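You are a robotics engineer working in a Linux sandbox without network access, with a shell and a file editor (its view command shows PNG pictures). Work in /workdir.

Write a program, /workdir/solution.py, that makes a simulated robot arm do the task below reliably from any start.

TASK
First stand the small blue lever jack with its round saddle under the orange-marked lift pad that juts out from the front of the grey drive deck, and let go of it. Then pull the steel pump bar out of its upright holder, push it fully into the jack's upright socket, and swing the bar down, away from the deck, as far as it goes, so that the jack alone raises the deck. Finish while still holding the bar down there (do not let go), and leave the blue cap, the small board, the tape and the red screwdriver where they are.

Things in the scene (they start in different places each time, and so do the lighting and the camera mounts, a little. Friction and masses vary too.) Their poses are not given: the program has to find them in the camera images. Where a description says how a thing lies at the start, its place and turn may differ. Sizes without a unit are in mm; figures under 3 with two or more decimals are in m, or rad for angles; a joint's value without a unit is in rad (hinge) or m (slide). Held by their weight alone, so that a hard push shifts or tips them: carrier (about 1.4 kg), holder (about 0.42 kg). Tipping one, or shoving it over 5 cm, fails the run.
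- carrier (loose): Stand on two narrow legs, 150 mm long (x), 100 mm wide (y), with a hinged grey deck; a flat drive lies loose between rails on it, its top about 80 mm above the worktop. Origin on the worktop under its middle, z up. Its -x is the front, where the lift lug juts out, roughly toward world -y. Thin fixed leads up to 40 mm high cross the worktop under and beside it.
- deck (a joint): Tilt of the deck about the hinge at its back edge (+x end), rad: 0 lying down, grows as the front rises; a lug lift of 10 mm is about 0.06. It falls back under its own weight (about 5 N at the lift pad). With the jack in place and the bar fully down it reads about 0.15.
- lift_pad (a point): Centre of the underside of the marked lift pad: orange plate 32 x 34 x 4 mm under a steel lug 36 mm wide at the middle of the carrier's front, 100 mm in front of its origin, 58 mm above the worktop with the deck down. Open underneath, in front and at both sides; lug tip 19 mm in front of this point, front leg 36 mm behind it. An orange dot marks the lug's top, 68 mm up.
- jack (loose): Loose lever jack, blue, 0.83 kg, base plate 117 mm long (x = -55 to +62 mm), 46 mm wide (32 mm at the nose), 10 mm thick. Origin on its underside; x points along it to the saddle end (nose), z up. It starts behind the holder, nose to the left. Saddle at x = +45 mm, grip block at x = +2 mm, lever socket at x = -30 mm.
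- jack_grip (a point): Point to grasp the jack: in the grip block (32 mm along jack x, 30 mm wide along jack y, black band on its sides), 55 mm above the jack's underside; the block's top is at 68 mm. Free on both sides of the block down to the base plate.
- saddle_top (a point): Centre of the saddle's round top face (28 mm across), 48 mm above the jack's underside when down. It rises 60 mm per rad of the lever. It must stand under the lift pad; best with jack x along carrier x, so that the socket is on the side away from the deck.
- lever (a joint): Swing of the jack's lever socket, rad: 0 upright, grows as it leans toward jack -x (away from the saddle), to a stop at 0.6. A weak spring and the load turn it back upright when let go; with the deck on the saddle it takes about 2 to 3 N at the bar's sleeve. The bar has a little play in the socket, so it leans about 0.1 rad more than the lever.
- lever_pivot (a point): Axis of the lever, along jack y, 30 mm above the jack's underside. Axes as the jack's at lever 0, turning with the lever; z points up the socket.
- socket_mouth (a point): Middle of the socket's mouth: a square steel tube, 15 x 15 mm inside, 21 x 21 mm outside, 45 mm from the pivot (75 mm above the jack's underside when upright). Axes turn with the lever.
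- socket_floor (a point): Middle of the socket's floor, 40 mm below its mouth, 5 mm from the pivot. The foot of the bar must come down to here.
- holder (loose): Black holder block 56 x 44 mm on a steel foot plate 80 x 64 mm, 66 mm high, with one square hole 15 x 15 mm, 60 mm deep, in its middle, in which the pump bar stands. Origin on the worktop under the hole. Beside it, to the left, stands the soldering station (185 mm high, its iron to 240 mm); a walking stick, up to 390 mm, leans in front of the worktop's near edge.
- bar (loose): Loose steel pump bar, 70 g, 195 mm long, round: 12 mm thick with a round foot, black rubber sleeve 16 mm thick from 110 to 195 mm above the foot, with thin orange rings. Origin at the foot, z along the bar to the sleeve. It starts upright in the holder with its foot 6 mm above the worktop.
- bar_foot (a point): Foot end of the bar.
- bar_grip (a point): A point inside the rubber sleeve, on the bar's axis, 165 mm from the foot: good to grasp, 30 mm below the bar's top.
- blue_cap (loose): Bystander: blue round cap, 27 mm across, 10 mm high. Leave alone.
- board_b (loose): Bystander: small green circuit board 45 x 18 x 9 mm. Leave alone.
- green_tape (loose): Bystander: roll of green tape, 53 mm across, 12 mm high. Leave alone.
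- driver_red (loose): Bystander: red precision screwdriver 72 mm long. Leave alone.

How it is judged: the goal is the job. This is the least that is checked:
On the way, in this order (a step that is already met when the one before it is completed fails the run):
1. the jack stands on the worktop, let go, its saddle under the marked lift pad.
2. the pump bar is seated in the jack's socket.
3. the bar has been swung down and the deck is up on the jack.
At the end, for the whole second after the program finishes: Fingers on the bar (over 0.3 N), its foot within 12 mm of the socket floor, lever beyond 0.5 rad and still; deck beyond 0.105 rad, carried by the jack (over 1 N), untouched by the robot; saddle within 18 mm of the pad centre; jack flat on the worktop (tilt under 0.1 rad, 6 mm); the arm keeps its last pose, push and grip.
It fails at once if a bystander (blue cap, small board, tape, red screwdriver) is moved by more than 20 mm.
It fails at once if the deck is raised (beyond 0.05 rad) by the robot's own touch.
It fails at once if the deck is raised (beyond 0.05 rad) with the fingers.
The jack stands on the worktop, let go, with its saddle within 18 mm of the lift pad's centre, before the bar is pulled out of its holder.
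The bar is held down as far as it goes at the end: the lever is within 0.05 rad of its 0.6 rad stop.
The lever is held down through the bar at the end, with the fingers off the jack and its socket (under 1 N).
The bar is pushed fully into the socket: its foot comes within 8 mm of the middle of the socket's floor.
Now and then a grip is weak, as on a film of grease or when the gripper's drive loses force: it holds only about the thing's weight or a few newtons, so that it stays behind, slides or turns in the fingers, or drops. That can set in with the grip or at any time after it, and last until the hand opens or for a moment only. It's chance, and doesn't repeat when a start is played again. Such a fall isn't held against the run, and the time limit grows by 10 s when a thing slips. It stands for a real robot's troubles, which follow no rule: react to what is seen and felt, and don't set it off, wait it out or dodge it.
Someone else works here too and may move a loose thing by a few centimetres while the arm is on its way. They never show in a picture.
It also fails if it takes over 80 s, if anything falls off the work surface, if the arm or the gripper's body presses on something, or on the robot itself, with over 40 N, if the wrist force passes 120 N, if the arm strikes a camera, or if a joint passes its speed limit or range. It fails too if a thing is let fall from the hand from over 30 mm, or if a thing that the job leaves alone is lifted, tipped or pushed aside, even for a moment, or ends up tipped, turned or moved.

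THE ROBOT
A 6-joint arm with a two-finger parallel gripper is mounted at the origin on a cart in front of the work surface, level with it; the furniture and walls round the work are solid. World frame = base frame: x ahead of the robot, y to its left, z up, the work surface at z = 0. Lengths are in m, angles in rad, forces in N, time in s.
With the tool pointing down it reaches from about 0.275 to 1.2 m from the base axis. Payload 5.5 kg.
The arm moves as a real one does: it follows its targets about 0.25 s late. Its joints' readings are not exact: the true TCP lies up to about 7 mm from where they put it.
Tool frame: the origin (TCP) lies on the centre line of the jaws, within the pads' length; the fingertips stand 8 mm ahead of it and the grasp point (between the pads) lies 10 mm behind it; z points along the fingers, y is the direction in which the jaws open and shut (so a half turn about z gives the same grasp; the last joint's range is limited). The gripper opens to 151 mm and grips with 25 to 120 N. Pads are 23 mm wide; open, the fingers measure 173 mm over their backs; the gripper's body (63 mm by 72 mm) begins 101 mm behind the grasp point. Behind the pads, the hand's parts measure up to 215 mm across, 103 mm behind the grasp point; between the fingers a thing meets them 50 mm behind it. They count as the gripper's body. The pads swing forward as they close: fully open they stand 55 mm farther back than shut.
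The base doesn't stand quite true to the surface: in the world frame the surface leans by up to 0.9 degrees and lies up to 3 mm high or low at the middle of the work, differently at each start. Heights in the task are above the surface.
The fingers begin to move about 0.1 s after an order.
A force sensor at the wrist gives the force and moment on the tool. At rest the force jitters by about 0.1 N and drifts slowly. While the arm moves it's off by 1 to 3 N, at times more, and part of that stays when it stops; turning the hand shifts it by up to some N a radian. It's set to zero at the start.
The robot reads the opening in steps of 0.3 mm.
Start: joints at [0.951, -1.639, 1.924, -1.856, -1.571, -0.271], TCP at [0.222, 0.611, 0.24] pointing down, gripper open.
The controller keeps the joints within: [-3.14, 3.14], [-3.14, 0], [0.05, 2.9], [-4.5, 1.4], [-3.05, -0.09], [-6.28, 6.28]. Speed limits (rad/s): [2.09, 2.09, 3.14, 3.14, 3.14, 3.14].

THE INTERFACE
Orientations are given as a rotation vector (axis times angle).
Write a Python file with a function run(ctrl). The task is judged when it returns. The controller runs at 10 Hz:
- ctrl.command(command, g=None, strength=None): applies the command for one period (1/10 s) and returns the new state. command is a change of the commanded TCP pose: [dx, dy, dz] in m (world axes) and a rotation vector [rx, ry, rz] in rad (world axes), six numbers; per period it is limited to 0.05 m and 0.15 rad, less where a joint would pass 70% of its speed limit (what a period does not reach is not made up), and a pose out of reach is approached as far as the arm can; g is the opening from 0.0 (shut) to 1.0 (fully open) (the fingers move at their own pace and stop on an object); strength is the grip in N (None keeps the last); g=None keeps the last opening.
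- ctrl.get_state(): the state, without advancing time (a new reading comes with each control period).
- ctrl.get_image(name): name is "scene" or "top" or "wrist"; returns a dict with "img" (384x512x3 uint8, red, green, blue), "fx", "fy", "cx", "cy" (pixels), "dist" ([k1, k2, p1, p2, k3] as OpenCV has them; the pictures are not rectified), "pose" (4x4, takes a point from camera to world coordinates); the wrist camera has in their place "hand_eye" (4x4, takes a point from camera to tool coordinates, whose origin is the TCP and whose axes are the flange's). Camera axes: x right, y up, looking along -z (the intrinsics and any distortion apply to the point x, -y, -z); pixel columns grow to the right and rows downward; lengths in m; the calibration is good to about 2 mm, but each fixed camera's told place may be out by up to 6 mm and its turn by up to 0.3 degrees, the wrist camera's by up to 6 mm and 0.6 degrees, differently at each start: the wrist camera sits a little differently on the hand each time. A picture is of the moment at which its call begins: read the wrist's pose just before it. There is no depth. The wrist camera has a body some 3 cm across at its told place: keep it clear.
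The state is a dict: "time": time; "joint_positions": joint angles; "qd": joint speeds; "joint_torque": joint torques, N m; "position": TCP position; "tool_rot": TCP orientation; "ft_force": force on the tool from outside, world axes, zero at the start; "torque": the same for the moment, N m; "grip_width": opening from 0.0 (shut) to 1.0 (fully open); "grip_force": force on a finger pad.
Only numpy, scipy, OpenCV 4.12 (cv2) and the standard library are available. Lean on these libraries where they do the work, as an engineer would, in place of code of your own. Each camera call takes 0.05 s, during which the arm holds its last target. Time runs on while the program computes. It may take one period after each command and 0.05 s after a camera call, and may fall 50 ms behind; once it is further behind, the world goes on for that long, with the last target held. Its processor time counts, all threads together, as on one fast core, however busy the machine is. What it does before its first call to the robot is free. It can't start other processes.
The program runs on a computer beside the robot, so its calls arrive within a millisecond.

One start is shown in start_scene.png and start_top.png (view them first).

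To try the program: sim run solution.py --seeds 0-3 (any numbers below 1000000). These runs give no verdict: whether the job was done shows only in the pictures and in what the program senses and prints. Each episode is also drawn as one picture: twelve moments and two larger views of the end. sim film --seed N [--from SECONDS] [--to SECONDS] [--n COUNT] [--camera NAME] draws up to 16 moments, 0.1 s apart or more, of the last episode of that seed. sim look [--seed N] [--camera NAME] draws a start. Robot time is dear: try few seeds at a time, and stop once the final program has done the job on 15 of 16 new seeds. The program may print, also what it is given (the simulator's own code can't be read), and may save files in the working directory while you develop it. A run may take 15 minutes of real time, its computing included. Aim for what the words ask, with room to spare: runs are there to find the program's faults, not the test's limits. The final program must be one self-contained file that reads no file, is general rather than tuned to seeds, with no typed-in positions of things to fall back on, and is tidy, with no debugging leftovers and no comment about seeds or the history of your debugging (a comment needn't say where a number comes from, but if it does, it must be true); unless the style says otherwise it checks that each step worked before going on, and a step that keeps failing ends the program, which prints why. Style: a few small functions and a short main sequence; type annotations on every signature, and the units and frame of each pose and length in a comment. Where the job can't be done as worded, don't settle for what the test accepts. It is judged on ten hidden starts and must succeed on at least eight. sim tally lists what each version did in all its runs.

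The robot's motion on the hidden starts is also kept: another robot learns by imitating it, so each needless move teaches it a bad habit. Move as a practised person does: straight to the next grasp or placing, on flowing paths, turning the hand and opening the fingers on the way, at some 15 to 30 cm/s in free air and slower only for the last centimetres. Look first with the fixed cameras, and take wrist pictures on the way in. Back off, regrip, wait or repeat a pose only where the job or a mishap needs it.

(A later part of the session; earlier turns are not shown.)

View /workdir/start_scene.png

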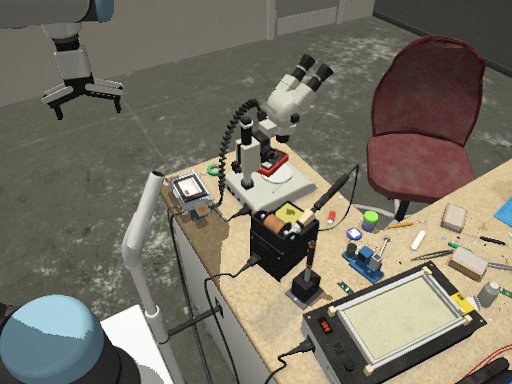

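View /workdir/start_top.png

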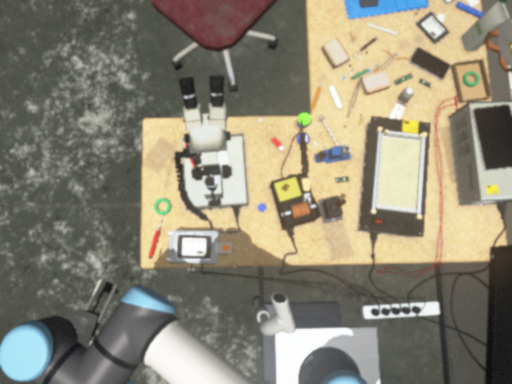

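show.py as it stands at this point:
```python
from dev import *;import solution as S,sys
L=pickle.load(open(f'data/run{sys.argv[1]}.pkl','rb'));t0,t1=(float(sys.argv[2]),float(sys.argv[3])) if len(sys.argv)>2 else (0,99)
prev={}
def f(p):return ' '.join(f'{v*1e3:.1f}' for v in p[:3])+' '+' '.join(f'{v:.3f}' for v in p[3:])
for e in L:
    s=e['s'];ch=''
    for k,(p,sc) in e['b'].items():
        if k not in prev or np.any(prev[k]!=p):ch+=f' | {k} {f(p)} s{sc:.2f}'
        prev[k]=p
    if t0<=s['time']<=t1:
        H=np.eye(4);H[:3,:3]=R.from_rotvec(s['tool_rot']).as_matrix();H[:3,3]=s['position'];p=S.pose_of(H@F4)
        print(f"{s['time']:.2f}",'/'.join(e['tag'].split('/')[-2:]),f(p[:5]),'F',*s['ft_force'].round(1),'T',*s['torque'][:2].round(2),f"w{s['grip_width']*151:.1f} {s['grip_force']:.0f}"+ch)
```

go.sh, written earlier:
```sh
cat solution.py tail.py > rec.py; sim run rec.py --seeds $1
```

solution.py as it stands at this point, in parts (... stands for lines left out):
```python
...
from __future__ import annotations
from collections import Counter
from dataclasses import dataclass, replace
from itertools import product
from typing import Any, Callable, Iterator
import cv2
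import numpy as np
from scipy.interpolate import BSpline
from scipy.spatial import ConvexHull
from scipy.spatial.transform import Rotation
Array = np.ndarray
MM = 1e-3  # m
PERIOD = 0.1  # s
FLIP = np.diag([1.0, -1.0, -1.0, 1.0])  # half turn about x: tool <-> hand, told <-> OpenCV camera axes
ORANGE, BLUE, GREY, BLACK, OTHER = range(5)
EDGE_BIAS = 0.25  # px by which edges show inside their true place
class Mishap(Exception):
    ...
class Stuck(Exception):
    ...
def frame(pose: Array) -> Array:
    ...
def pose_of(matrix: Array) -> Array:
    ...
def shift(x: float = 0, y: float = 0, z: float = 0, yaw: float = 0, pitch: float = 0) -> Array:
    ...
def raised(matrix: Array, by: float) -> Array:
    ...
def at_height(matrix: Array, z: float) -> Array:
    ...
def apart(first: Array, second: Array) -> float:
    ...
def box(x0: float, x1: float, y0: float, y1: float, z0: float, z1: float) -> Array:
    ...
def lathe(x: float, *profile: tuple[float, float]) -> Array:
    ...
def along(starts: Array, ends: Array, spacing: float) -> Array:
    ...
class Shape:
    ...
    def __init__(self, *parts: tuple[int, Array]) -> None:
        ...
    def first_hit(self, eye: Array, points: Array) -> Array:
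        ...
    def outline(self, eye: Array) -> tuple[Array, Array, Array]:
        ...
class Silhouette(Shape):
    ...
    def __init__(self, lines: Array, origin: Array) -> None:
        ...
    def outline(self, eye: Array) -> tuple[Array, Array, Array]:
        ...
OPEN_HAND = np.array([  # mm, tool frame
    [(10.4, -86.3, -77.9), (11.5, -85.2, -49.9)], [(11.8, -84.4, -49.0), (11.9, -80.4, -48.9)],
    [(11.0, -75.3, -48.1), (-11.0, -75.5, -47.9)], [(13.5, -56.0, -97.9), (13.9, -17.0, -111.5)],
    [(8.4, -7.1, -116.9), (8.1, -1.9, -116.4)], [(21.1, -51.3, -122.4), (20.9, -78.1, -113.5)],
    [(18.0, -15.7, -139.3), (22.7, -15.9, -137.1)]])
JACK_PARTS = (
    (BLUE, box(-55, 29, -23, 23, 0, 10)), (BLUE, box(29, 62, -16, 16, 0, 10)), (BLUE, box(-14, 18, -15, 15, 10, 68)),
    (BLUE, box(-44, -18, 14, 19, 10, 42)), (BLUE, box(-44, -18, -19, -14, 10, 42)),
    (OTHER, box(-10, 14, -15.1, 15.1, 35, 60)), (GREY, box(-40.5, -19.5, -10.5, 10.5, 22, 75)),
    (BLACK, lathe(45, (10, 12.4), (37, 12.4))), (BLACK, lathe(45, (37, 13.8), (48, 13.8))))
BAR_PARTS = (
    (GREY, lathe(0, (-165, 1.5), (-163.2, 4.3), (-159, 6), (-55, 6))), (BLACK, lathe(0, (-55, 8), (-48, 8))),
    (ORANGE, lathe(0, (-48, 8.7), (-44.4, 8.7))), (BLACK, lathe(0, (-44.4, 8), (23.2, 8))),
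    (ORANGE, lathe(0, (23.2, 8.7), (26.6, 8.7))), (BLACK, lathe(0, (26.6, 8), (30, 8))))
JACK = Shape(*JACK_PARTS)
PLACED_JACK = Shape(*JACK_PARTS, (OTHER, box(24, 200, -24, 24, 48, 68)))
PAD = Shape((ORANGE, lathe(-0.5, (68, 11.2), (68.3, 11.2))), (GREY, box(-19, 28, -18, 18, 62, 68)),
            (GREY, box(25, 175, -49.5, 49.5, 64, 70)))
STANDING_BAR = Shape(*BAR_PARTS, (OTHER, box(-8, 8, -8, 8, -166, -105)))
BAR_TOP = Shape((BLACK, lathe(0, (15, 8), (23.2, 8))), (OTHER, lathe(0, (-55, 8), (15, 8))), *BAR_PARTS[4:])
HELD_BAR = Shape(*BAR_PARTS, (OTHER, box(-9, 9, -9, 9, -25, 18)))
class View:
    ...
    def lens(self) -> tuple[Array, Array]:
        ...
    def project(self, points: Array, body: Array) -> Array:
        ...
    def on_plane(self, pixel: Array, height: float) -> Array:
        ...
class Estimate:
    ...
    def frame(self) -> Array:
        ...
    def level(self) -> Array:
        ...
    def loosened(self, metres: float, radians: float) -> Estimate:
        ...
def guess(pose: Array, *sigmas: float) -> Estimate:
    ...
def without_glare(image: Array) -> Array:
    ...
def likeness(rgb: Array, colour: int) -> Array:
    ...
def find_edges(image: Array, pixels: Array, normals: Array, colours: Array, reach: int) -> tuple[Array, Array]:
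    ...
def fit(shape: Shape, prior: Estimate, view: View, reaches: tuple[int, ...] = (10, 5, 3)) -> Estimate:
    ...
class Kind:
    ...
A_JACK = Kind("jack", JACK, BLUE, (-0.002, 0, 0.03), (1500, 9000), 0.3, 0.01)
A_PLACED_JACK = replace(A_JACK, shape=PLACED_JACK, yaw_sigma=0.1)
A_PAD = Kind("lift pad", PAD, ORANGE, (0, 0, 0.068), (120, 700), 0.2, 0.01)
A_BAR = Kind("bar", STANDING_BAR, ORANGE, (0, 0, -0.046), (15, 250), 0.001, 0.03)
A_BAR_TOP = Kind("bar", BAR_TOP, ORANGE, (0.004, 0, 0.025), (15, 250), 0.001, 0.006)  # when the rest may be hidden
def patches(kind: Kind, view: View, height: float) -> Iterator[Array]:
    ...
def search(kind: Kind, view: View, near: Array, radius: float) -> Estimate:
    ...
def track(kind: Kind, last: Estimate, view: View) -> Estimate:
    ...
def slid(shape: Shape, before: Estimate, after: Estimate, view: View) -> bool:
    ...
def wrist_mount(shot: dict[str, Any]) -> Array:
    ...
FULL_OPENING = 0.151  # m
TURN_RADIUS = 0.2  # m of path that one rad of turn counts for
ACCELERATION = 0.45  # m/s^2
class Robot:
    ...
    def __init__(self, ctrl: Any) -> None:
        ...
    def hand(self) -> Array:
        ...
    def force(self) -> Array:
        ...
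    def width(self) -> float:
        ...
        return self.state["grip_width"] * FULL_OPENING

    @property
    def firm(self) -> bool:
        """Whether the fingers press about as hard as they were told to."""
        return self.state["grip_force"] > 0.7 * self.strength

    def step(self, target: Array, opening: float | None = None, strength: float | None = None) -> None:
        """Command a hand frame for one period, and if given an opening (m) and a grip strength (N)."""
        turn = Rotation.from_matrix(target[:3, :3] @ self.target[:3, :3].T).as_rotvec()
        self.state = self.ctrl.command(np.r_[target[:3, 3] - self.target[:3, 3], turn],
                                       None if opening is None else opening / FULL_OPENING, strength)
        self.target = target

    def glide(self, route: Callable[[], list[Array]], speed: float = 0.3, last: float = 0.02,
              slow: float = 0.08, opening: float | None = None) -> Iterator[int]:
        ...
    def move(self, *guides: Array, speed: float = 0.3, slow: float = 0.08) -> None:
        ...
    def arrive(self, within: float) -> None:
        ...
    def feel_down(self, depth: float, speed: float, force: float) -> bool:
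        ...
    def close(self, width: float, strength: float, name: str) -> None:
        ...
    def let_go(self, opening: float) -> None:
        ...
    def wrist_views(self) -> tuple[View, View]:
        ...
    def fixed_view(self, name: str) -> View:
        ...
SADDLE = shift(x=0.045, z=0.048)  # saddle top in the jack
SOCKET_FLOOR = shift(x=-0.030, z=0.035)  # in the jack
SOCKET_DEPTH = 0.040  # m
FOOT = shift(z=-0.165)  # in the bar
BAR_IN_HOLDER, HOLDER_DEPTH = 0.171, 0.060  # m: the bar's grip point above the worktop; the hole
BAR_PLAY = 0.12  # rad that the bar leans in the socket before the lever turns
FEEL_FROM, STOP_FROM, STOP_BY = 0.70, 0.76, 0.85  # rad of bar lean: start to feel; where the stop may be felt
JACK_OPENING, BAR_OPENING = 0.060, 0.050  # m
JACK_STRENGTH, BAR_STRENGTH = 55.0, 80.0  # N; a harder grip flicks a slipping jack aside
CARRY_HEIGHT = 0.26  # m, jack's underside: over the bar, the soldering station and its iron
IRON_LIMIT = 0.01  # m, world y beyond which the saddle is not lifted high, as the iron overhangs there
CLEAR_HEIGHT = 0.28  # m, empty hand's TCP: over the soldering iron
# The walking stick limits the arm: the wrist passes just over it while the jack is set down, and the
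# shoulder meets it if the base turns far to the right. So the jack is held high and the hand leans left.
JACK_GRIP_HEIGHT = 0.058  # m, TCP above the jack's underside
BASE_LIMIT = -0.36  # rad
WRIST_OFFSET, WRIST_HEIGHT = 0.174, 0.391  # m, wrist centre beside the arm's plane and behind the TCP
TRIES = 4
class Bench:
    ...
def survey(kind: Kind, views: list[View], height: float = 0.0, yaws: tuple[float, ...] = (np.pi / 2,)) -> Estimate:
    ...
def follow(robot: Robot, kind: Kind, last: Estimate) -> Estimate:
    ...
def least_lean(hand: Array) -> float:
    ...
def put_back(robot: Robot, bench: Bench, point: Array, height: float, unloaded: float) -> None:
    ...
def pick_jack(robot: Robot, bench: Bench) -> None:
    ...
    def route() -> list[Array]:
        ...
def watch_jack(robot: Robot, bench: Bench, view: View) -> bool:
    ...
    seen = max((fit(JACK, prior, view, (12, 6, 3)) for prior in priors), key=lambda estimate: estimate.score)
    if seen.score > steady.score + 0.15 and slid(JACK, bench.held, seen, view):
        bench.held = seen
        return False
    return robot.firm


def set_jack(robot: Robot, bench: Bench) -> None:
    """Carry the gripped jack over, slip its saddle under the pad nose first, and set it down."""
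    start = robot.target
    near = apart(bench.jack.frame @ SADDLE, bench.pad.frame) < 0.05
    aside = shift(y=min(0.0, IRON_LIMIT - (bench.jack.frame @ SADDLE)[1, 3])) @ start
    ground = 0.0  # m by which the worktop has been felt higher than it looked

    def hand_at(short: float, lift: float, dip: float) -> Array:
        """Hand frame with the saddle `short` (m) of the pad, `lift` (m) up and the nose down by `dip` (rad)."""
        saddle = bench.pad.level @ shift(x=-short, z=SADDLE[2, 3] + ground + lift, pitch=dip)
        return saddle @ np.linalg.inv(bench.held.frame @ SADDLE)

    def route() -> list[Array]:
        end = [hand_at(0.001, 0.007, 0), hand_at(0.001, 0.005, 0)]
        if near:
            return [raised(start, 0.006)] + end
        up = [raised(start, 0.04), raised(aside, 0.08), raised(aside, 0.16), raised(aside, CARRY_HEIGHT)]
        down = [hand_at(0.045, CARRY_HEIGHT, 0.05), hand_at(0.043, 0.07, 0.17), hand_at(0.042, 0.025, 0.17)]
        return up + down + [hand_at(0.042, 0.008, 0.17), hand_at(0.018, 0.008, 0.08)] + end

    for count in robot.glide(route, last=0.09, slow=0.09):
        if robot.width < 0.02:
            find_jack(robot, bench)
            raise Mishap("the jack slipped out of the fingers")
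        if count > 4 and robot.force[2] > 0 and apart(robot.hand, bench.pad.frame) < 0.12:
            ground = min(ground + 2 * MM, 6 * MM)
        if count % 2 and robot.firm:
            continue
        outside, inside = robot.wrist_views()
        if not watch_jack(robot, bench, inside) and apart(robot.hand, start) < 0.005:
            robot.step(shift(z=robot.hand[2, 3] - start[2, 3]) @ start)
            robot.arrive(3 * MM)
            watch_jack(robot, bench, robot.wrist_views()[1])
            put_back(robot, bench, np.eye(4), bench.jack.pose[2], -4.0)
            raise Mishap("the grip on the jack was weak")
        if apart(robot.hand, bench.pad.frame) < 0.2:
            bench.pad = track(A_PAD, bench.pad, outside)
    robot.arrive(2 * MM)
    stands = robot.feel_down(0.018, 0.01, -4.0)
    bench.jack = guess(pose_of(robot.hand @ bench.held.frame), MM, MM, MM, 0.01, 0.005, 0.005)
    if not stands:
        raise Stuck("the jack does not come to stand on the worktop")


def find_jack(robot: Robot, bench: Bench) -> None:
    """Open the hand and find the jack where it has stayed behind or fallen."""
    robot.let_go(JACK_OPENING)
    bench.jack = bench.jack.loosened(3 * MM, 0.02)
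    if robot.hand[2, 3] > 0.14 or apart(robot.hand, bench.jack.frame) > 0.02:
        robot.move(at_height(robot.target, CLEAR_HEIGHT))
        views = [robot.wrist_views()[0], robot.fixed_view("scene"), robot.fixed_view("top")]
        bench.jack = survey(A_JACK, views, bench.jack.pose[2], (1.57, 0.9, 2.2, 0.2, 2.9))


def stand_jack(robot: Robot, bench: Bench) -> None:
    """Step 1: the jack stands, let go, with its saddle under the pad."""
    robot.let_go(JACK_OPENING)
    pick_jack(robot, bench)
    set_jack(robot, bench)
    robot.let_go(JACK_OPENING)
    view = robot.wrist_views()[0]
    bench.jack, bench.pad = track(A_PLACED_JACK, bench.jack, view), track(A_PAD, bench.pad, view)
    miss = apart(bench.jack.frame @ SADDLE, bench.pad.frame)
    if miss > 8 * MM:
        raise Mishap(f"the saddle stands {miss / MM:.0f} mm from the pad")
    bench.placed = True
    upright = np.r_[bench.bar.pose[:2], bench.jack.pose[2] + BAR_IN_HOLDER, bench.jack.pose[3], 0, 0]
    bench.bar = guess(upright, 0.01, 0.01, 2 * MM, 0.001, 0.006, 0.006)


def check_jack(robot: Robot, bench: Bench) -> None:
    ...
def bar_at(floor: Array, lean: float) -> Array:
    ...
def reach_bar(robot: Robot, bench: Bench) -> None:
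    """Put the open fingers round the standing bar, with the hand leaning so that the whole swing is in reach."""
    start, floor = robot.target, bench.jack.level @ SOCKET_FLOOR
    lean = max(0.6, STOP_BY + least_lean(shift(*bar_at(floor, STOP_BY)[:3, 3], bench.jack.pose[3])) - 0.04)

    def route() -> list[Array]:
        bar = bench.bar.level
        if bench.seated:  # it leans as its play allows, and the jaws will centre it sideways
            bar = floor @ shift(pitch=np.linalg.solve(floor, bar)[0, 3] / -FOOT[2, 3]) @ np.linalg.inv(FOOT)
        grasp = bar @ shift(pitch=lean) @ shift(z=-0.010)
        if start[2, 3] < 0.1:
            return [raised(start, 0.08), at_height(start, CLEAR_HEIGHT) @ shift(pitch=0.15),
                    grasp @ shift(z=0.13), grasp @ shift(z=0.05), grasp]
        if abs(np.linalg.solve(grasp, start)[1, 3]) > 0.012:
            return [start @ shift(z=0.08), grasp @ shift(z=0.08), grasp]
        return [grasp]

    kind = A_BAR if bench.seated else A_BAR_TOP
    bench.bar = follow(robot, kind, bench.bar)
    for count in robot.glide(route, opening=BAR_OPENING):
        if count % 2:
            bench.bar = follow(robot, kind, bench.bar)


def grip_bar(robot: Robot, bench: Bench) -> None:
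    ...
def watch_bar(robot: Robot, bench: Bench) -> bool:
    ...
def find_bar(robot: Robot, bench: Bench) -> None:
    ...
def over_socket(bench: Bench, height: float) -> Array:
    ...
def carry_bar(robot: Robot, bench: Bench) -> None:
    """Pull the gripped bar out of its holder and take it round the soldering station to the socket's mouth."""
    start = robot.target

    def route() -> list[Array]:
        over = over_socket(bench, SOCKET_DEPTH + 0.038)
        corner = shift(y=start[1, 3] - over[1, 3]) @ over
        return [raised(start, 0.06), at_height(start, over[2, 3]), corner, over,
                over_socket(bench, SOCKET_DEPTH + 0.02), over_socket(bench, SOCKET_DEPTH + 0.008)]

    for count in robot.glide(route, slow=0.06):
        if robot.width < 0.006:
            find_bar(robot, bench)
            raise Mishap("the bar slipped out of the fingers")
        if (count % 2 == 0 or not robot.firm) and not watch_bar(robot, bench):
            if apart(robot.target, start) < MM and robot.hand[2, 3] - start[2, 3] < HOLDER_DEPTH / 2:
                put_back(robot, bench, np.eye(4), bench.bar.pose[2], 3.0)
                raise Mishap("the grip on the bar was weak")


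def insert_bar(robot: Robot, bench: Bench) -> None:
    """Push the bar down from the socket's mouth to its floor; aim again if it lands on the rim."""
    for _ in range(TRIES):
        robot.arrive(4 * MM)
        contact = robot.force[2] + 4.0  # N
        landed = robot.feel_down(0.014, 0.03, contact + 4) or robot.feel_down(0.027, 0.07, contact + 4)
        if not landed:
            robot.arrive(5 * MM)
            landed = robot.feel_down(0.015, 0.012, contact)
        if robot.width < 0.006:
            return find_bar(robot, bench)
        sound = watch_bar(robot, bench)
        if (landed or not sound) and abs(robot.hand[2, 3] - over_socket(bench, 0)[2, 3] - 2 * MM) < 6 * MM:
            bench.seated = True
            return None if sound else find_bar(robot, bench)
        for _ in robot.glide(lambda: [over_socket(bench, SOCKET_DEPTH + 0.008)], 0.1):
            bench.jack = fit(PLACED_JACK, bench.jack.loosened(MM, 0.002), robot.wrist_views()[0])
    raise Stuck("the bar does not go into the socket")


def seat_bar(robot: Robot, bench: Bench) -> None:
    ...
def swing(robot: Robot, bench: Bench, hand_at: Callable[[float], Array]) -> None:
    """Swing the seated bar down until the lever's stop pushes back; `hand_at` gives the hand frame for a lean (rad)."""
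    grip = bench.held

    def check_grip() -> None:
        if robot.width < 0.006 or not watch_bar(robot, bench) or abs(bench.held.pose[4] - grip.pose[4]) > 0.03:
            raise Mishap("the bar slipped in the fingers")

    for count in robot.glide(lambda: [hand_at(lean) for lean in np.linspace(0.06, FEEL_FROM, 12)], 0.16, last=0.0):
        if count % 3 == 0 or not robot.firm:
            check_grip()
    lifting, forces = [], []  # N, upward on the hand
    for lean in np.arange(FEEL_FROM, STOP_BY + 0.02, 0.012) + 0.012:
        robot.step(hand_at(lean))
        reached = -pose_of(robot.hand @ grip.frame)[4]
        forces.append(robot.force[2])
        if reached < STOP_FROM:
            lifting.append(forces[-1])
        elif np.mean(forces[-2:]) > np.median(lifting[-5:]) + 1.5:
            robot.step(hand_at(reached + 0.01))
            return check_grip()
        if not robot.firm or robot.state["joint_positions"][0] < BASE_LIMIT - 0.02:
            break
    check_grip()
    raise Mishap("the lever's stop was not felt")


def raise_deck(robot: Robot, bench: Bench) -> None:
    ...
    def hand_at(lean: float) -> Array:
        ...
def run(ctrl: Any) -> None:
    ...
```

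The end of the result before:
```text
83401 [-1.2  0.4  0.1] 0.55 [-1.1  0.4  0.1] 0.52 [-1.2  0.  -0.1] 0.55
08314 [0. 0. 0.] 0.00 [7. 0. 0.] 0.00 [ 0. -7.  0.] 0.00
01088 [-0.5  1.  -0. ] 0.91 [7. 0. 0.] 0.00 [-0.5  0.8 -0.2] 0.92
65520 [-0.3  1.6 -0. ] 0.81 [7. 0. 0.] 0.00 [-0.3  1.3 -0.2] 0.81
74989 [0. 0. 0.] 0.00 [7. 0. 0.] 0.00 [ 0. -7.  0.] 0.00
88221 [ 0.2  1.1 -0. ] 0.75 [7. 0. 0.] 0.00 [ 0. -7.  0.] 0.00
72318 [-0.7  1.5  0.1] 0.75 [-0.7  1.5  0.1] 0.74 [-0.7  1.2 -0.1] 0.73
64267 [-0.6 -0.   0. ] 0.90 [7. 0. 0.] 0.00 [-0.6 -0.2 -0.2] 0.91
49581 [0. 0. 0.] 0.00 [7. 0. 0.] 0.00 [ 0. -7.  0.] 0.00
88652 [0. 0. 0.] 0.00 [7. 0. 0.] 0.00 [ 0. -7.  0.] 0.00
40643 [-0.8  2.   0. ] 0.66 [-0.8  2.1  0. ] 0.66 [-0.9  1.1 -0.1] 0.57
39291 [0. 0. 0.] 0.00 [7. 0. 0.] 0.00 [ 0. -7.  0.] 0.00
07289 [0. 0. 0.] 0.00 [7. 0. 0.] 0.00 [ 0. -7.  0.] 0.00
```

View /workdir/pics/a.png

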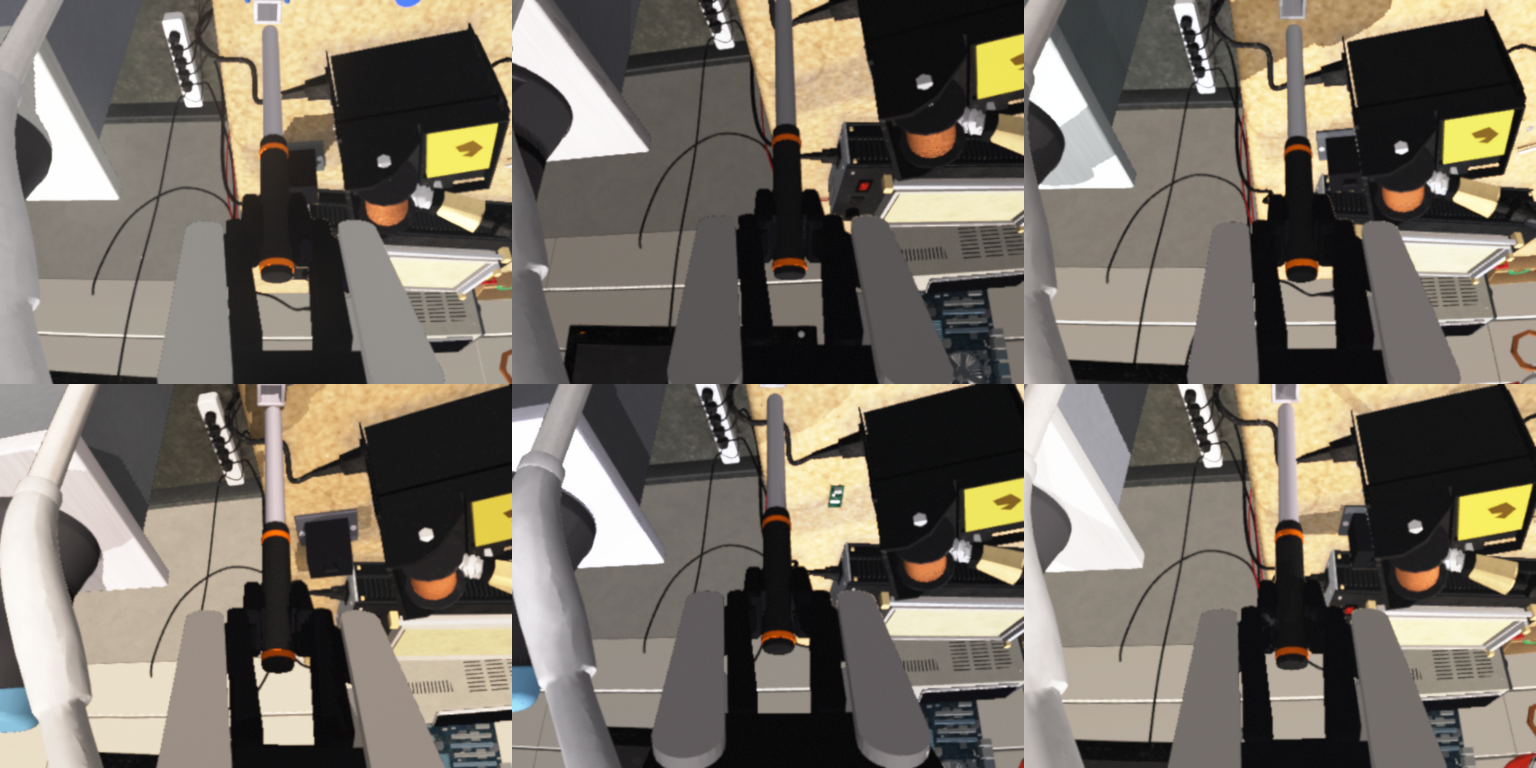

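```bash
cd /workdir && python3 - <<'E'
s=open('solution.py').read()
def rep(a,b,n=1):
    global s
    assert s.count(a)==n,(a,s.count(a))
    s=s.replace(a,b)
rep('''    def step(self, target''','''    @property
    def empty(self) -> bool:
        """Whether the closing fingers have nothing between them."""
        return self.state["grip_force"] < 0.05 or self.width < 0.006

    def step(self, target''')
rep("robot.width < 0.006","robot.empty",4)
rep('''        if robot.width < 0.02:
            find_jack(robot, bench)
            raise Mishap("the jack slipped out of the fingers")
''','''        keep_jack(robot, bench)
''')
rep('''    bench.jack = guess(pose_of(robot.hand @ bench.held.frame), MM''','''    keep_jack(robot, bench)
    bench.jack = guess(pose_of(robot.hand @ bench.held.frame), MM''')
a=s.index("def find_jack(");b=s.index("def stand_jack(")
s=s[:a]+s[b:]
rep('''def set_jack(''','''def keep_jack(robot: Robot, bench: Bench) -> None:
    """Check that the jack is still in the hand; if not, find where it has stayed behind or fallen."""
    if not robot.empty:
        return
    robot.step(raised(robot.target, max(0.0, robot.hand[2, 3] - robot.target[2, 3])), JACK_OPENING)
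    robot.let_go(JACK_OPENING)
    bench.jack = bench.jack.loosened(3 * MM, 0.02)
    if robot.hand[2, 3] > 0.16 or apart(robot.hand, bench.jack.frame) > 0.02:
        robot.move(at_height(robot.target, max(robot.target[2, 3], CLEAR_HEIGHT)))
        views = [robot.wrist_views()[0], robot.fixed_view("scene"), robot.fixed_view("top")]
        bench.jack = survey(A_JACK, views, bench.jack.pose[2], (1.57, 0.9, 2.2, 0.2, 2.9))
    raise Mishap("the jack slipped out of the fingers")


def set_jack(''')
rep('''    aside = shift(y=min(0.0, IRON_LIMIT - (bench.jack.frame @ SADDLE)[1, 3])) @ start
''','''    nose = (bench.jack.frame @ SADDLE)[1, 3]
    aside = shift(y=IRON_BAND[0] - nose) @ start if IRON_BAND[0] < nose < IRON_BAND[1] else start
''')
rep("IRON_LIMIT = 0.01  # m, world y beyond which the saddle is not lifted high, as the iron overhangs there",
    "IRON_BAND = (0.01, 0.10)  # m, world y: the iron overhangs here, so the saddle is drawn back as it is lifted")
rep('''        for _ in robot.glide(lambda: [over_socket(bench, SOCKET_DEPTH + 0.008)], 0.1):
            bench.jack = fit(PLACED_JACK, bench.jack.loosened(MM, 0.002), robot.wrist_views()[0])
''','''        above = at_height(robot.target, over_socket(bench, SOCKET_DEPTH + 0.03)[2, 3])
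        robot.move(raised(above, -0.015), above, shift(x=-0.02, y=0.05) @ above)  # brings the jack into view
        robot.arrive(5 * MM)
        bench.jack = track(A_PLACED_JACK, bench.jack.loosened(4 * MM, 0.01), robot.wrist_views()[0])
        robot.move(over_socket(bench, SOCKET_DEPTH + 0.03), over_socket(bench, SOCKET_DEPTH + 0.008), slow=0.06)
''')
rep("bench.jack.pose[3])) - 0.04)","bench.jack.pose[3])) - 0.02)")
rep('''    lifting, forces = [], []  # N, upward on the hand
''','''    lifting, forces, moments = [], [], []  # N, upward on the hand, before the stop and all along; Nm, about jack -y
''')
rep('''        forces.append(robot.force[2])
''','''        forces.append(robot.force[2])
        moments.append(-bench.jack.level[:3, 1] @ robot.state["torque"])
''')
rep("elif np.mean(forces[-2:]) > np.median(lifting[-5:]) + 1.5:","elif moments[-1] > min(moments[-4:]) + 0.2 or np.mean(forces[-2:]) > np.median(lifting[-5:]) + 1.5:")
open('solution.py','w').write(s)
t=open('tail.py').read()
t=t.replace("            if FAULT:\n","""            if FAULT == 'rim':
                if 'carry_bar' in names and not CNT[0]: CNT[0] = 1; B[0].jack.pose[:2] += [0.004, -0.007]
            elif FAULT:
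""")
open('tail.py','w').write(t)
E
(sh go.sh 32 "('set_jack',25,29.9)"; sh go.sh 21 "'rim'") | tee out.txt; python3 summ.py
```

```text
seed 32: ran (30.21 s, 0.16 s of it while the program computed)
  peaks (forces smoothed over 0.04 s; joint_speed as a share of its limit): {'wrist_N': 19.21, 'joint_speed': 0.31}
  printed:
    Trying again: the jack slipped out of the fingers.
    Done: the bar is held down at the lever's stop.
    log 73871
seed 32 drawn, picture: /workdir/pics/film_58_32.png
1 run
seed 21: ran (23.69 s, 0.19 s of it while the program computed)
  peaks (forces smoothed over 0.04 s; joint_speed as a share of its limit): {'wrist_N': 14.69, 'joint_speed': 0.3}
  printed:
    Done: the bar is held down at the lever's stop.
    log 08314
seed 21 drawn, picture: /workdir/pics/film_59_21.png
1 run
73871 q1min -0.300 jack mv358 z2.0 s0.68 pad mv6 z1.4 s0.73 | setF 19 z2.5 | miss 0.1 floor 2.5 F19 lat2.0 held -0.697 s0.89 | lean 0.802 F[-1.1  0.7  3.6]
08314 q1min -0.323 jack mv8 z4.4 s0.77 pad mv13 z3.9 s0.69 | setF 6 z6.4 | miss 7.7 floor 3.4 F16 lat2.4 held -0.796 s0.91 | lean 0.805 F[-0.3  4.1  1.9]
```

```bash
cd /workdir && python3 show.py 73871 8.2 18.4| cut -c1-220; python3 show.py 08314 18.3 24| cut -c1-200
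```

View /workdir/pics/film_59_21.png

```text
8.31 set_jack/glide 400.0 212.9 251.1 1.508 0.084 F -1.7 0.3 -8.2 T 0.73 0.35 w27.4 56 | pad 399.0 309.6 -4.9 1.502 0.000 0.000 s0.85
8.41 set_jack/glide 396.4 217.7 230.4 1.505 0.098 F -1.1 0.5 -5.6 T 0.66 0.33 w29.9 3
8.56 set_jack/glide 394.8 221.3 198.1 1.504 0.119 F -1.8 -0.6 -1.2 T 0.42 -0.01 w29.9 0 | pad 400.6 308.5 -4.5 1.502 -0.000 0.000 s0.91
8.66 set_jack/keep_jack 394.5 222.0 181.3 1.503 0.130 F 1.0 -1.9 -4.1 T 0.52 -0.09 w29.9 0
8.76 keep_jack/let_go 394.1 222.2 180.9 1.503 0.138 F -0.3 -0.4 0.1 T 0.46 -0.05 w44.1 0
8.86 keep_jack/let_go 394.8 222.5 188.0 1.503 0.141 F -0.3 -0.6 1.0 T 0.44 -0.08 w59.2 0
8.96 move/glide 394.8 222.5 193.1 1.503 0.144 F -0.4 0.5 -0.3 T 0.45 -0.06 w60.1 0
9.06 move/glide 394.7 222.5 198.7 1.503 0.145 F -0.6 -0.6 0.0 T 0.46 -0.05 w60.1 0
9.16 move/glide 394.7 222.5 207.6 1.503 0.145 F 0.4 -0.4 -1.3 T 0.46 -0.05 w60.1 0
9.26 move/glide 394.9 222.5 219.6 1.503 0.145 F 0.2 1.0 0.5 T 0.45 -0.07 w60.1 0
9.36 move/glide 395.0 222.5 232.0 1.503 0.145 F -0.5 -0.4 0.1 T 0.44 -0.06 w60.1 0
9.46 move/glide 395.0 222.5 243.0 1.503 0.145 F -0.2 -0.0 -0.6 T 0.44 -0.06 w60.1 0
9.56 move/glide 395.0 222.5 252.6 1.503 0.146 F 0.4 -0.7 -0.6 T 0.44 -0.05 w60.1 0
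9.66 move/glide 394.9 222.5 261.4 1.503 0.146 F -1.3 -0.5 -0.1 T 0.44 -0.06 w60.1 0
9.96 pick_jack/glide 394.9 222.5 277.1 1.503 0.145 F -0.3 0.5 0.8 T 0.45 -0.06 w60.1 0 | jack 413.4 213.0 -6.6 1.703 0.007 -0.007 s0.67
10.11 pick_jack/glide 395.3 222.2 274.6 1.508 0.142 F -0.6 0.5 1.0 T 0.45 -0.04 w60.1 0 | jack 413.7 211.6 -3.4 1.703 0.008 -0.008 s0.67
10.21 pick_jack/glide 396.2 221.9 268.1 1.517 0.136 F -0.0 -0.2 1.2 T 0.43 -0.01 w60.1 0
10.36 pick_jack/glide 398.2 220.7 250.2 1.537 0.121 F -0.7 -0.2 0.1 T 0.38 -0.01 w60.1 0 | jack 413.8 212.1 -2.0 1.704 0.009 -0.008 s0.66
10.46 pick_jack/glide 400.4 219.9 234.0 1.556 0.107 F 0.5 -1.0 -0.8 T 0.34 -0.0 w60.1 0
10.61 pick_jack/glide 403.6 218.1 204.2 1.590 0.083 F 1.2 -1.0 -1.8 T 0.25 0.0 w60.1 0 | jack 414.1 212.5 -1.5 1.705 0.010 -0.009 s0.68
10.71 pick_jack/glide 406.0 217.1 184.9 1.612 0.067 F 0.1 -0.8 0.1 T 0.21 -0.01 w60.1 0
10.86 pick_jack/glide 408.7 215.6 156.0 1.642 0.045 F 1.0 -1.8 -0.4 T 0.12 0.0 w60.1 0 | jack 414.2 212.4 -0.8 1.705 0.010 -0.009 s0.62
10.96 pick_jack/glide 410.4 214.8 139.4 1.658 0.034 F 0.6 0.6 -0.1 T 0.08 -0.01 w60.1 0
11.11 pick_jack/glide 412.0 213.8 116.9 1.676 0.020 F 1.4 0.6 -0.3 T 0.04 -0.0 w60.1 0 | jack 414.4 212.2 0.0 1.705 0.010 -0.008 s0.63
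11.21 pick_jack/glide 412.8 213.3 105.3 1.685 0.014 F 0.4 -0.6 -0.4 T 0.03 -0.01 w60.1 0
11.36 pick_jack/glide 413.5 212.8 91.5 1.694 0.008 F -0.9 -0.6 -0.4 T 0.01 0.0 w60.1 0 | jack 414.4 212.1 1.0 1.704 0.011 -0.008 s0.67
11.46 pick_jack/glide 413.9 212.6 84.3 1.698 0.005 F -0.1 -0.5 0.2 T -0.0 -0.02 w60.1 0
11.61 pick_jack/glide 414.2 212.3 74.2 1.701 0.002 F -0.0 -0.5 -0.0 T -0.02 0.0 w60.1 0 | jack 414.6 212.1 1.6 1.704 0.010 -0.008 s0.65
11.71 pick_jack/glide 414.4 212.2 68.5 1.703 0.001 F 0.3 0.4 -0.6 T -0.0 -0.02 w60.1 0
11.86 pick_jack/arrive 414.5 212.1 62.9 1.704 0.000 F -0.5 -0.2 -0.6 T -0.02 -0.01 w60.1 0 | jack 414.6 212.0 2.0 1.704 0.011 -0.008 s0.68
11.96 pick_jack/close 414.5 212.1 61.2 1.704 0.000 F -0.3 -0.8 -0.5 T -0.02 -0.01 w60.1 0
12.06 pick_jack/close 414.5 212.1 60.3 1.704 0.000 F -0.0 -0.5 -0.4 T -0.02 -0.02 w45.8 0
12.16 pick_jack/close 414.6 212.1 59.9 1.704 0.000 F -14.9 -2.8 12.6 T -0.71 4.78 w29.9 7
12.26 pick_jack/close 415.2 212.1 60.3 1.704 0.000 F -4.4 -0.8 13.6 T -0.12 1.54 w27.4 57
12.41 set_jack/glide 415.1 212.1 60.4 1.704 0.000 F 2.8 0.5 -2.6 T 0.29 -1.28 w27.4 56 | held -0.1 -0.4 -57.8 -0.002 0.010 -0.007 s0.61
12.51 set_jack/glide 413.7 212.0 62.2 1.704 -0.000 F -0.8 -0.7 -10.4 T -0.08 0.07 w27.4 56
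12.66 set_jack/glide 413.8 212.0 73.4 1.704 -0.000 F 0.2 -0.5 -10.5 T -0.04 -0.1 w27.4 56 | pad 401.9 308.2 0.3 1.497 -0.001 0.000 s0.75
12.76 set_jack/glide 413.9 212.0 85.5 1.704 -0.000 F 0.6 0.1 -11.0 T -0.06 -0.04 w27.4 56
12.91 set_jack/glide 414.7 212.1 112.3 1.704 -0.000 F -0.0 1.3 -10.8 T -0.04 -0.13 w27.4 56 | pad 401.9 308.2 1.3 1.496 -0.001 0.000 s0.82
13.01 set_jack/glide 414.8 212.1 132.7 1.704 -0.000 F -0.8 -1.7 -9.9 T -0.04 -0.04 w27.4 56
13.16 set_jack/glide 415.5 212.1 167.6 1.704 -0.000 F 0.2 -0.4 -8.6 T -0.04 -0.13 w27.4 56 | pad 401.7 308.2 1.8 1.497 -0.001 0.000 s0.82
13.26 set_jack/glide 415.3 212.1 190.5 1.704 -0.000 F 0.3 -0.8 -11.0 T -0.05 -0.02 w27.4 56
13.41 set_jack/glide 415.6 212.2 226.9 1.704 0.000 F 1.4 -1.4 -10.4 T -0.04 -0.13 w27.4 56 | pad 401.3 308.3 1.8 1.497 -0.001 0.001 s0.86
13.51 set_jack/glide 415.2 212.2 250.2 1.702 0.000 F 2.1 -0.2 -10.2 T -0.07 -0.12 w27.4 56
13.66 set_jack/glide 413.3 212.9 285.3 1.679 0.005 F 2.6 -1.0 -5.2 T -0.12 -0.36 w27.4 56 | pad 401.0 308.4 1.6 1.497 -0.001 0.001 s0.89
13.76 set_jack/glide 408.8 214.4 298.4 1.636 0.015 F 0.2 -0.9 -4.7 T -0.02 -0.1 w27.4 56
13.91 set_jack/glide 401.3 217.0 294.0 1.567 0.039 F -0.9 0.3 -5.4 T 0.23 0.08 w27.4 56 | pad 400.4 308.4 1.3 1.497 -0.001 0.001 s0.93
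14.01 set_jack/glide 398.3 218.4 280.3 1.537 0.056 F 1.4 -0.0 -5.9 T 0.33 -0.03 w27.4 56
14.16 set_jack/glide 395.7 219.8 249.7 1.513 0.082 F -0.2 -0.4 -8.9 T 0.55 -0.02 w27.4 56 | pad 400.6 308.2 0.8 1.497 -0.001 0.001 s0.90
14.26 set_jack/glide 395.3 220.4 228.4 1.506 0.098 F -0.1 -1.0 -8.0 T 0.64 -0.15 w27.4 56
14.41 set_jack/glide 394.6 221.1 196.2 1.501 0.119 F 0.1 -0.4 -9.9 T 0.81 -0.1 w27.4 56 | pad 400.9 308.3 0.3 1.497 -0.001 0.001 s0.92
14.51 set_jack/glide 394.7 221.5 178.0 1.500 0.130 F 0.6 0.1 -8.9 T 0.87 -0.19 w27.4 56
14.66 set_jack/glide 394.3 222.0 153.7 1.500 0.143 F -0.7 -0.4 -9.3 T 0.99 -0.15 w27.4 56 | pad 401.3 308.3 0.2 1.497 -0.001 0.001 s0.87
14.76 set_jack/glide 394.4 222.2 141.2 1.500 0.150 F -0.3 0.3 -8.9 T 1.04 -0.21 w27.4 56
14.91 set_jack/glide 394.4 222.5 125.9 1.500 0.156 F -1.6 -0.7 -10.2 T 1.06 -0.15 w27.4 56 | pad 401.4 308.1 1.3 1.498 -0.001 0.000 s0.77
15.01 set_jack/glide 394.5 222.6 118.0 1.500 0.158 F -0.5 -0.4 -9.2 T 1.06 -0.2 w27.4 56
15.16 set_jack/glide 394.5 222.8 106.8 1.500 0.159 F 0.1 -0.1 -8.7 T 1.07 -0.17 w27.4 56 | pad 401.7 308.2 2.5 1.497 -0.000 -0.000 s0.74
15.26 set_jack/glide 394.7 222.9 100.1 1.500 0.160 F -0.4 0.2 -7.5 T 1.07 -0.19 w27.4 56
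15.41 set_jack/glide 394.7 223.2 89.7 1.500 0.159 F 0.4 -0.4 -9.1 T 0.96 -0.19 w27.4 56 | pad 401.8 308.2 3.2 1.497 0.000 -0.000 s0.79
15.51 set_jack/glide 394.9 224.9 84.0 1.499 0.153 F -0.5 -0.9 -9.1 T 0.93 -0.18 w27.4 56
15.66 set_jack/glide 395.1 230.1 77.7 1.499 0.132 F 0.5 -0.5 -9.9 T 0.83 -0.17 w27.4 56 | pad 402.0 308.4 3.3 1.497 -0.000 -0.001 s0.75
15.76 set_jack/glide 395.5 234.6 75.3 1.499 0.114 F 0.3 -0.1 -8.4 T 0.71 -0.17 w27.4 56
15.91 set_jack/glide 396.1 242.3 72.6 1.499 0.082 F -0.4 -0.1 -8.0 T 0.53 -0.16 w27.4 56 | pad 401.9 308.0 2.2 1.497 0.001 -0.000 s0.69
16.01 set_jack/glide 396.5 247.3 70.9 1.499 0.059 F 0.3 0.1 -9.1 T 0.37 -0.15 w27.4 56
16.16 set_jack/glide 397.0 254.4 68.0 1.498 0.025 F 0.2 -0.1 -9.5 T 0.2 -0.13 w27.4 56 | pad 401.7 307.7 1.4 1.496 0.002 0.000 s0.73
16.26 set_jack/arrive 397.2 257.5 66.2 1.498 0.009 F 0.7 -0.3 -9.0 T 0.09 -0.13 w27.4 56
16.36 set_jack/arrive 397.3 259.3 64.9 1.498 -0.000 F -0.1 -0.5 -9.3 T 0.01 -0.12 w27.4 56
16.46 set_jack/arrive 397.3 260.2 64.2 1.498 -0.005 F 0.1 -0.3 -8.7 T -0.05 -0.11 w27.4 56
16.56 set_jack/feel_down 397.4 260.7 63.8 1.498 -0.008 F 0.4 -0.2 -8.7 T -0.07 -0.11 w27.4 56
16.66 set_jack/feel_down 397.4 260.9 63.3 1.498 -0.009 F 0.4 -0.4 -8.8 T -0.09 -0.12 w27.4 56
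16.76 set_jack/feel_down 397.4 261.0 62.6 1.498 -0.009 F -0.3 -0.5 -8.6 T -0.1 -0.11 w27.4 56
16.86 set_jack/feel_down 397.4 261.1 61.7 1.498 -0.010 F 0.2 -0.1 -8.7 T -0.1 -0.1 w27.4 56
16.96 set_jack/feel_down 397.4 261.1 60.8 1.498 -0.010 F -0.4 0.8 -7.2 T 0.11 -0.01 w27.4 56
17.06 set_jack/feel_down 398.0 261.2 60.4 1.498 -0.010 F -4.2 -0.9 9.8 T -0.51 1.63 w27.4 59
17.16 set_jack/feel_down 398.8 261.4 60.3 1.498 -0.010 F -6.1 -1.5 19.5 T -0.71 2.38 w27.4 60
17.26 stand_jack/let_go 398.9 261.4 60.3 1.498 -0.010 F -3.2 -0.6 11.4 T -0.38 1.07 w27.4 59 | jack 398.9 261.9 2.5 1.496 -0.000 -0.001 s0.00
17.36 stand_jack/let_go 398.3 261.3 60.0 1.498 -0.010 F -0.2 -0.7 -0.4 T -0.06 -0.01 w41.6 0
17.46 stand_jack/let_go 398.2 261.3 60.2 1.498 -0.010 F -0.0 -0.6 -0.0 T -0.05 -0.02 w57.6 0
17.61 reach_bar/glide 398.1 261.3 60.6 1.498 -0.010 F 0.1 -0.9 -0.3 T -0.04 -0.02 w60.1 0 | jack 398.5 262.1 2.7 1.496 0.001 -0.005 s0.68 | pad 401.5 306.9 1.3 1.496 0.003 -0.000 s0.75 | bar 510.6 -49.6 173.7 1.496 0.000
17.71 reach_bar/glide 398.0 261.3 63.5 1.498 -0.010 F -0.6 -1.5 -0.9 T -0.05 -0.01 w50.0 0
17.81 reach_bar/glide 398.1 261.2 71.3 1.498 -0.009 F 0.5 0.1 -1.2 T -0.06 -0.01 w50.0 0
17.91 reach_bar/glide 398.4 261.3 84.9 1.498 -0.007 F -0.2 -0.9 -1.2 T -0.08 -0.01 w50.0 0
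18.01 reach_bar/glide 398.9 261.4 104.4 1.498 -0.001 F -0.6 -2.2 -1.0 T -0.05 -0.02 w50.0 0
18.11 reach_bar/glide 399.5 261.5 128.7 1.498 0.009 F -0.4 -0.3 -1.1 T -0.03 -0.04 w50.0 0
18.21 reach_bar/glide 399.9 261.5 155.6 1.498 0.025 F -2.0 0.9 -0.9 T 0.04 -0.04 w50.0 0
18.31 reach_bar/glide 400.4 260.7 183.7 1.498 0.049 F -0.3 0.1 0.1 T 0.2 0.01 w50.0 0
18.34 insert_bar/feel_down 408.3 166.2 242.2 1.433 0.796 F -0.3 -0.4 -0.5 T 2.45 -0.33 w12.3 80
18.44 insert_bar/feel_down 408.3 166.2 239.4 1.433 0.796 F -0.1 0.1 1.0 T 2.05 -0.26 w12.3 80
18.54 insert_bar/feel_down 408.4 166.2 236.8 1.432 0.796 F -1.3 1.3 2.4 T 2.4 0.73 w12.3 80
18.64 insert_bar/feel_down 408.4 166.3 232.8 1.432 0.796 F -1.2 1.9 1.0 T 2.82 0.01 w12.3 80
18.74 insert_bar/feel_down 408.3 166.3 227.5 1.433 0.796 F -0.5 2.4 0.0 T 2.87 0.14 w12.3 80
18.84 insert_bar/feel_down 408.3 166.3 221.3 1.433 0.796 F -0.1 1.3 -0.1 T 2.96 -0.01 w12.3 80
18.94 insert_bar/arrive 408.3 166.3 215.3 1.433 0.796 F -0.1 1.6 -0.8 T 3.13 -0.11 w12.3 80
19.04 insert_bar/arrive 408.3 166.3 211.0 1.433 0.796 F 0.6 1.7 -0.1 T 3.19 -0.2 w12.3 80
19.14 insert_bar/feel_down 408.3 166.3 208.6 1.433 0.796 F 0.2 1.9 -0.5 T 3.15 -0.25 w12.3 80
19.24 insert_bar/feel_down 408.3 166.3 207.1 1.433 0.796 F 0.3 2.3 -0.0 T 3.12 -0.19 w12.3 80
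19.34 insert_bar/feel_down 408.3 166.3 205.8 1.432 0.796 F -0.1 1.8 0.4 T 3.13 -0.17 w12.3 80
19.44 insert_bar/feel_down 408.3 166.3 204.5 1.432 0.796 F 0.6 1.7 0.2 T 3.13 -0.14 w12.3 80
19.54 insert_bar/feel_down 408.4 166.3 203.4 1.432 0.796 F -0.6 2.2 6.3 T 1.55 0.31 w12.3 81
19.64 insert_bar/feel_down 408.8 166.2 202.9 1.432 0.796 F -1.3 1.8 15.8 T -0.89 1.05 w12.3 82
19.79 swing/glide 408.7 166.1 203.1 1.432 0.795 F -0.3 2.2 9.2 T 0.84 0.55 w12.3 81 | held 0.6 -0.1 11.0 0.001 -0.797 0.003 s0.82
19.89 swing/glide 408.3 164.4 203.2 1.432 0.782 F 0.7 3.2 4.0 T 1.97 0.17 w12.3 81
19.99 swing/glide 407.5 160.0 203.0 1.432 0.750 F 1.3 2.9 1.6 T 2.68 -0.17 w12.3 80
20.14 swing/glide 406.1 150.3 202.2 1.431 0.684 F 0.6 1.5 -0.8 T 2.9 -0.35 w12.3 80 | held 0.7 -0.1 11.0 0.001 -0.797 0.003 s0.80
20.24 swing/glide 405.1 143.3 201.0 1.431 0.637 F 0.5 1.5 -0.1 T 2.82 -0.45 w12.3 80
20.34 swing/glide 403.8 135.0 199.1 1.431 0.584 F 1.2 2.3 0.1 T 2.64 -0.49 w12.3 80
20.49 swing/glide 402.1 122.7 195.5 1.431 0.504 F 0.6 3.6 0.9 T 2.93 -0.31 w12.3 81 | held 0.7 -0.1 11.1 0.000 -0.798 0.003 s0.80
20.59 swing/glide 401.1 115.2 192.8 1.431 0.454 F 2.3 4.4 0.2 T 3.05 -0.55 w12.3 80
20.69 swing/glide 399.9 107.0 189.2 1.431 0.399 F 1.8 3.7 0.3 T 2.79 -0.81 w12.3 80
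20.84 swing/glide 398.1 95.3 183.3 1.431 0.319 F 1.9 4.1 1.1 T 2.5 -0.65 w12.3 81 | held 0.7 -0.2 11.1 -0.000 -0.799 0.002 s0.77
20.94 swing/glide 397.2 88.5 179.2 1.431 0.270 F 3.1 2.9 1.0 T 2.24 -0.75 w12.3 80
21.04 swing/glide 396.3 81.9 174.8 1.431 0.221 F 1.8 4.1 1.0 T 1.91 -0.69 w12.3 80
21.19 swing/glide 395.4 73.9 169.0 1.431 0.161 F 2.1 3.1 0.1 T 1.78 -0.35 w12.3 80 | held 0.7 -0.2 11.1 -0.000 -0.799 0.002 s0.81
21.29 raise_deck/swing 395.0 70.4 166.2 1.432 0.132 F 1.1 3.9 0.0 T 1.75 -0.16 w12.3 80
21.39 raise_deck/swing 394.8 67.8 164.0 1.432 0.111 F -0.6 3.7 -0.0 T 1.75 0.0 w12.3 80
21.49 raise_deck/swing 394.5 65.8 162.2 1.432 0.094 F -0.4 3.2 -0.7 T 1.71 0.12 w12.3 80
21.59 raise_deck/swing 394.4 64.1 160.6 1.432 0.079 F -1.0 3.7 -0.2 T 1.64 0.21 w12.3 80
21.69 raise_deck/swing 394.2 62.5 159.2 1.432 0.066 F -0.7 4.4 -0.2 T 1.56 0.26 w12.3 80
21.79 raise_deck/swing 394.0 61.0 157.8 1.432 0.054 F -0.4 4.1 -0.4 T 1.49 0.28 w12.3 80
21.89 raise_deck/swing 393.8 59.6 156.4 1.432 0.041 F 0.2 4.1 -0.5 T 1.42 0.3 w12.3 80
21.99 raise_deck/swing 393.7 58.2 155.0 1.432 0.029 F -0.2 4.3 -0.5 T 1.4 0.29 w12.3 80
22.09 raise_deck/swing 393.5 56.8 153.6 1.432 0.017 F -0.0 3.4 1.3 T 1.46 0.33 w12.3 80
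22.19 raise_deck/swing 393.4 55.5 152.3 1.432 0.005 F -1.2 3.8 2.1 T 1.5 0.37 w12.3 80
22.29 raise_deck/swing 393.3 54.3 151.0 1.432 -0.006 F -0.3 4.1 1.9 T 1.44 0.41 w12.3 81
```

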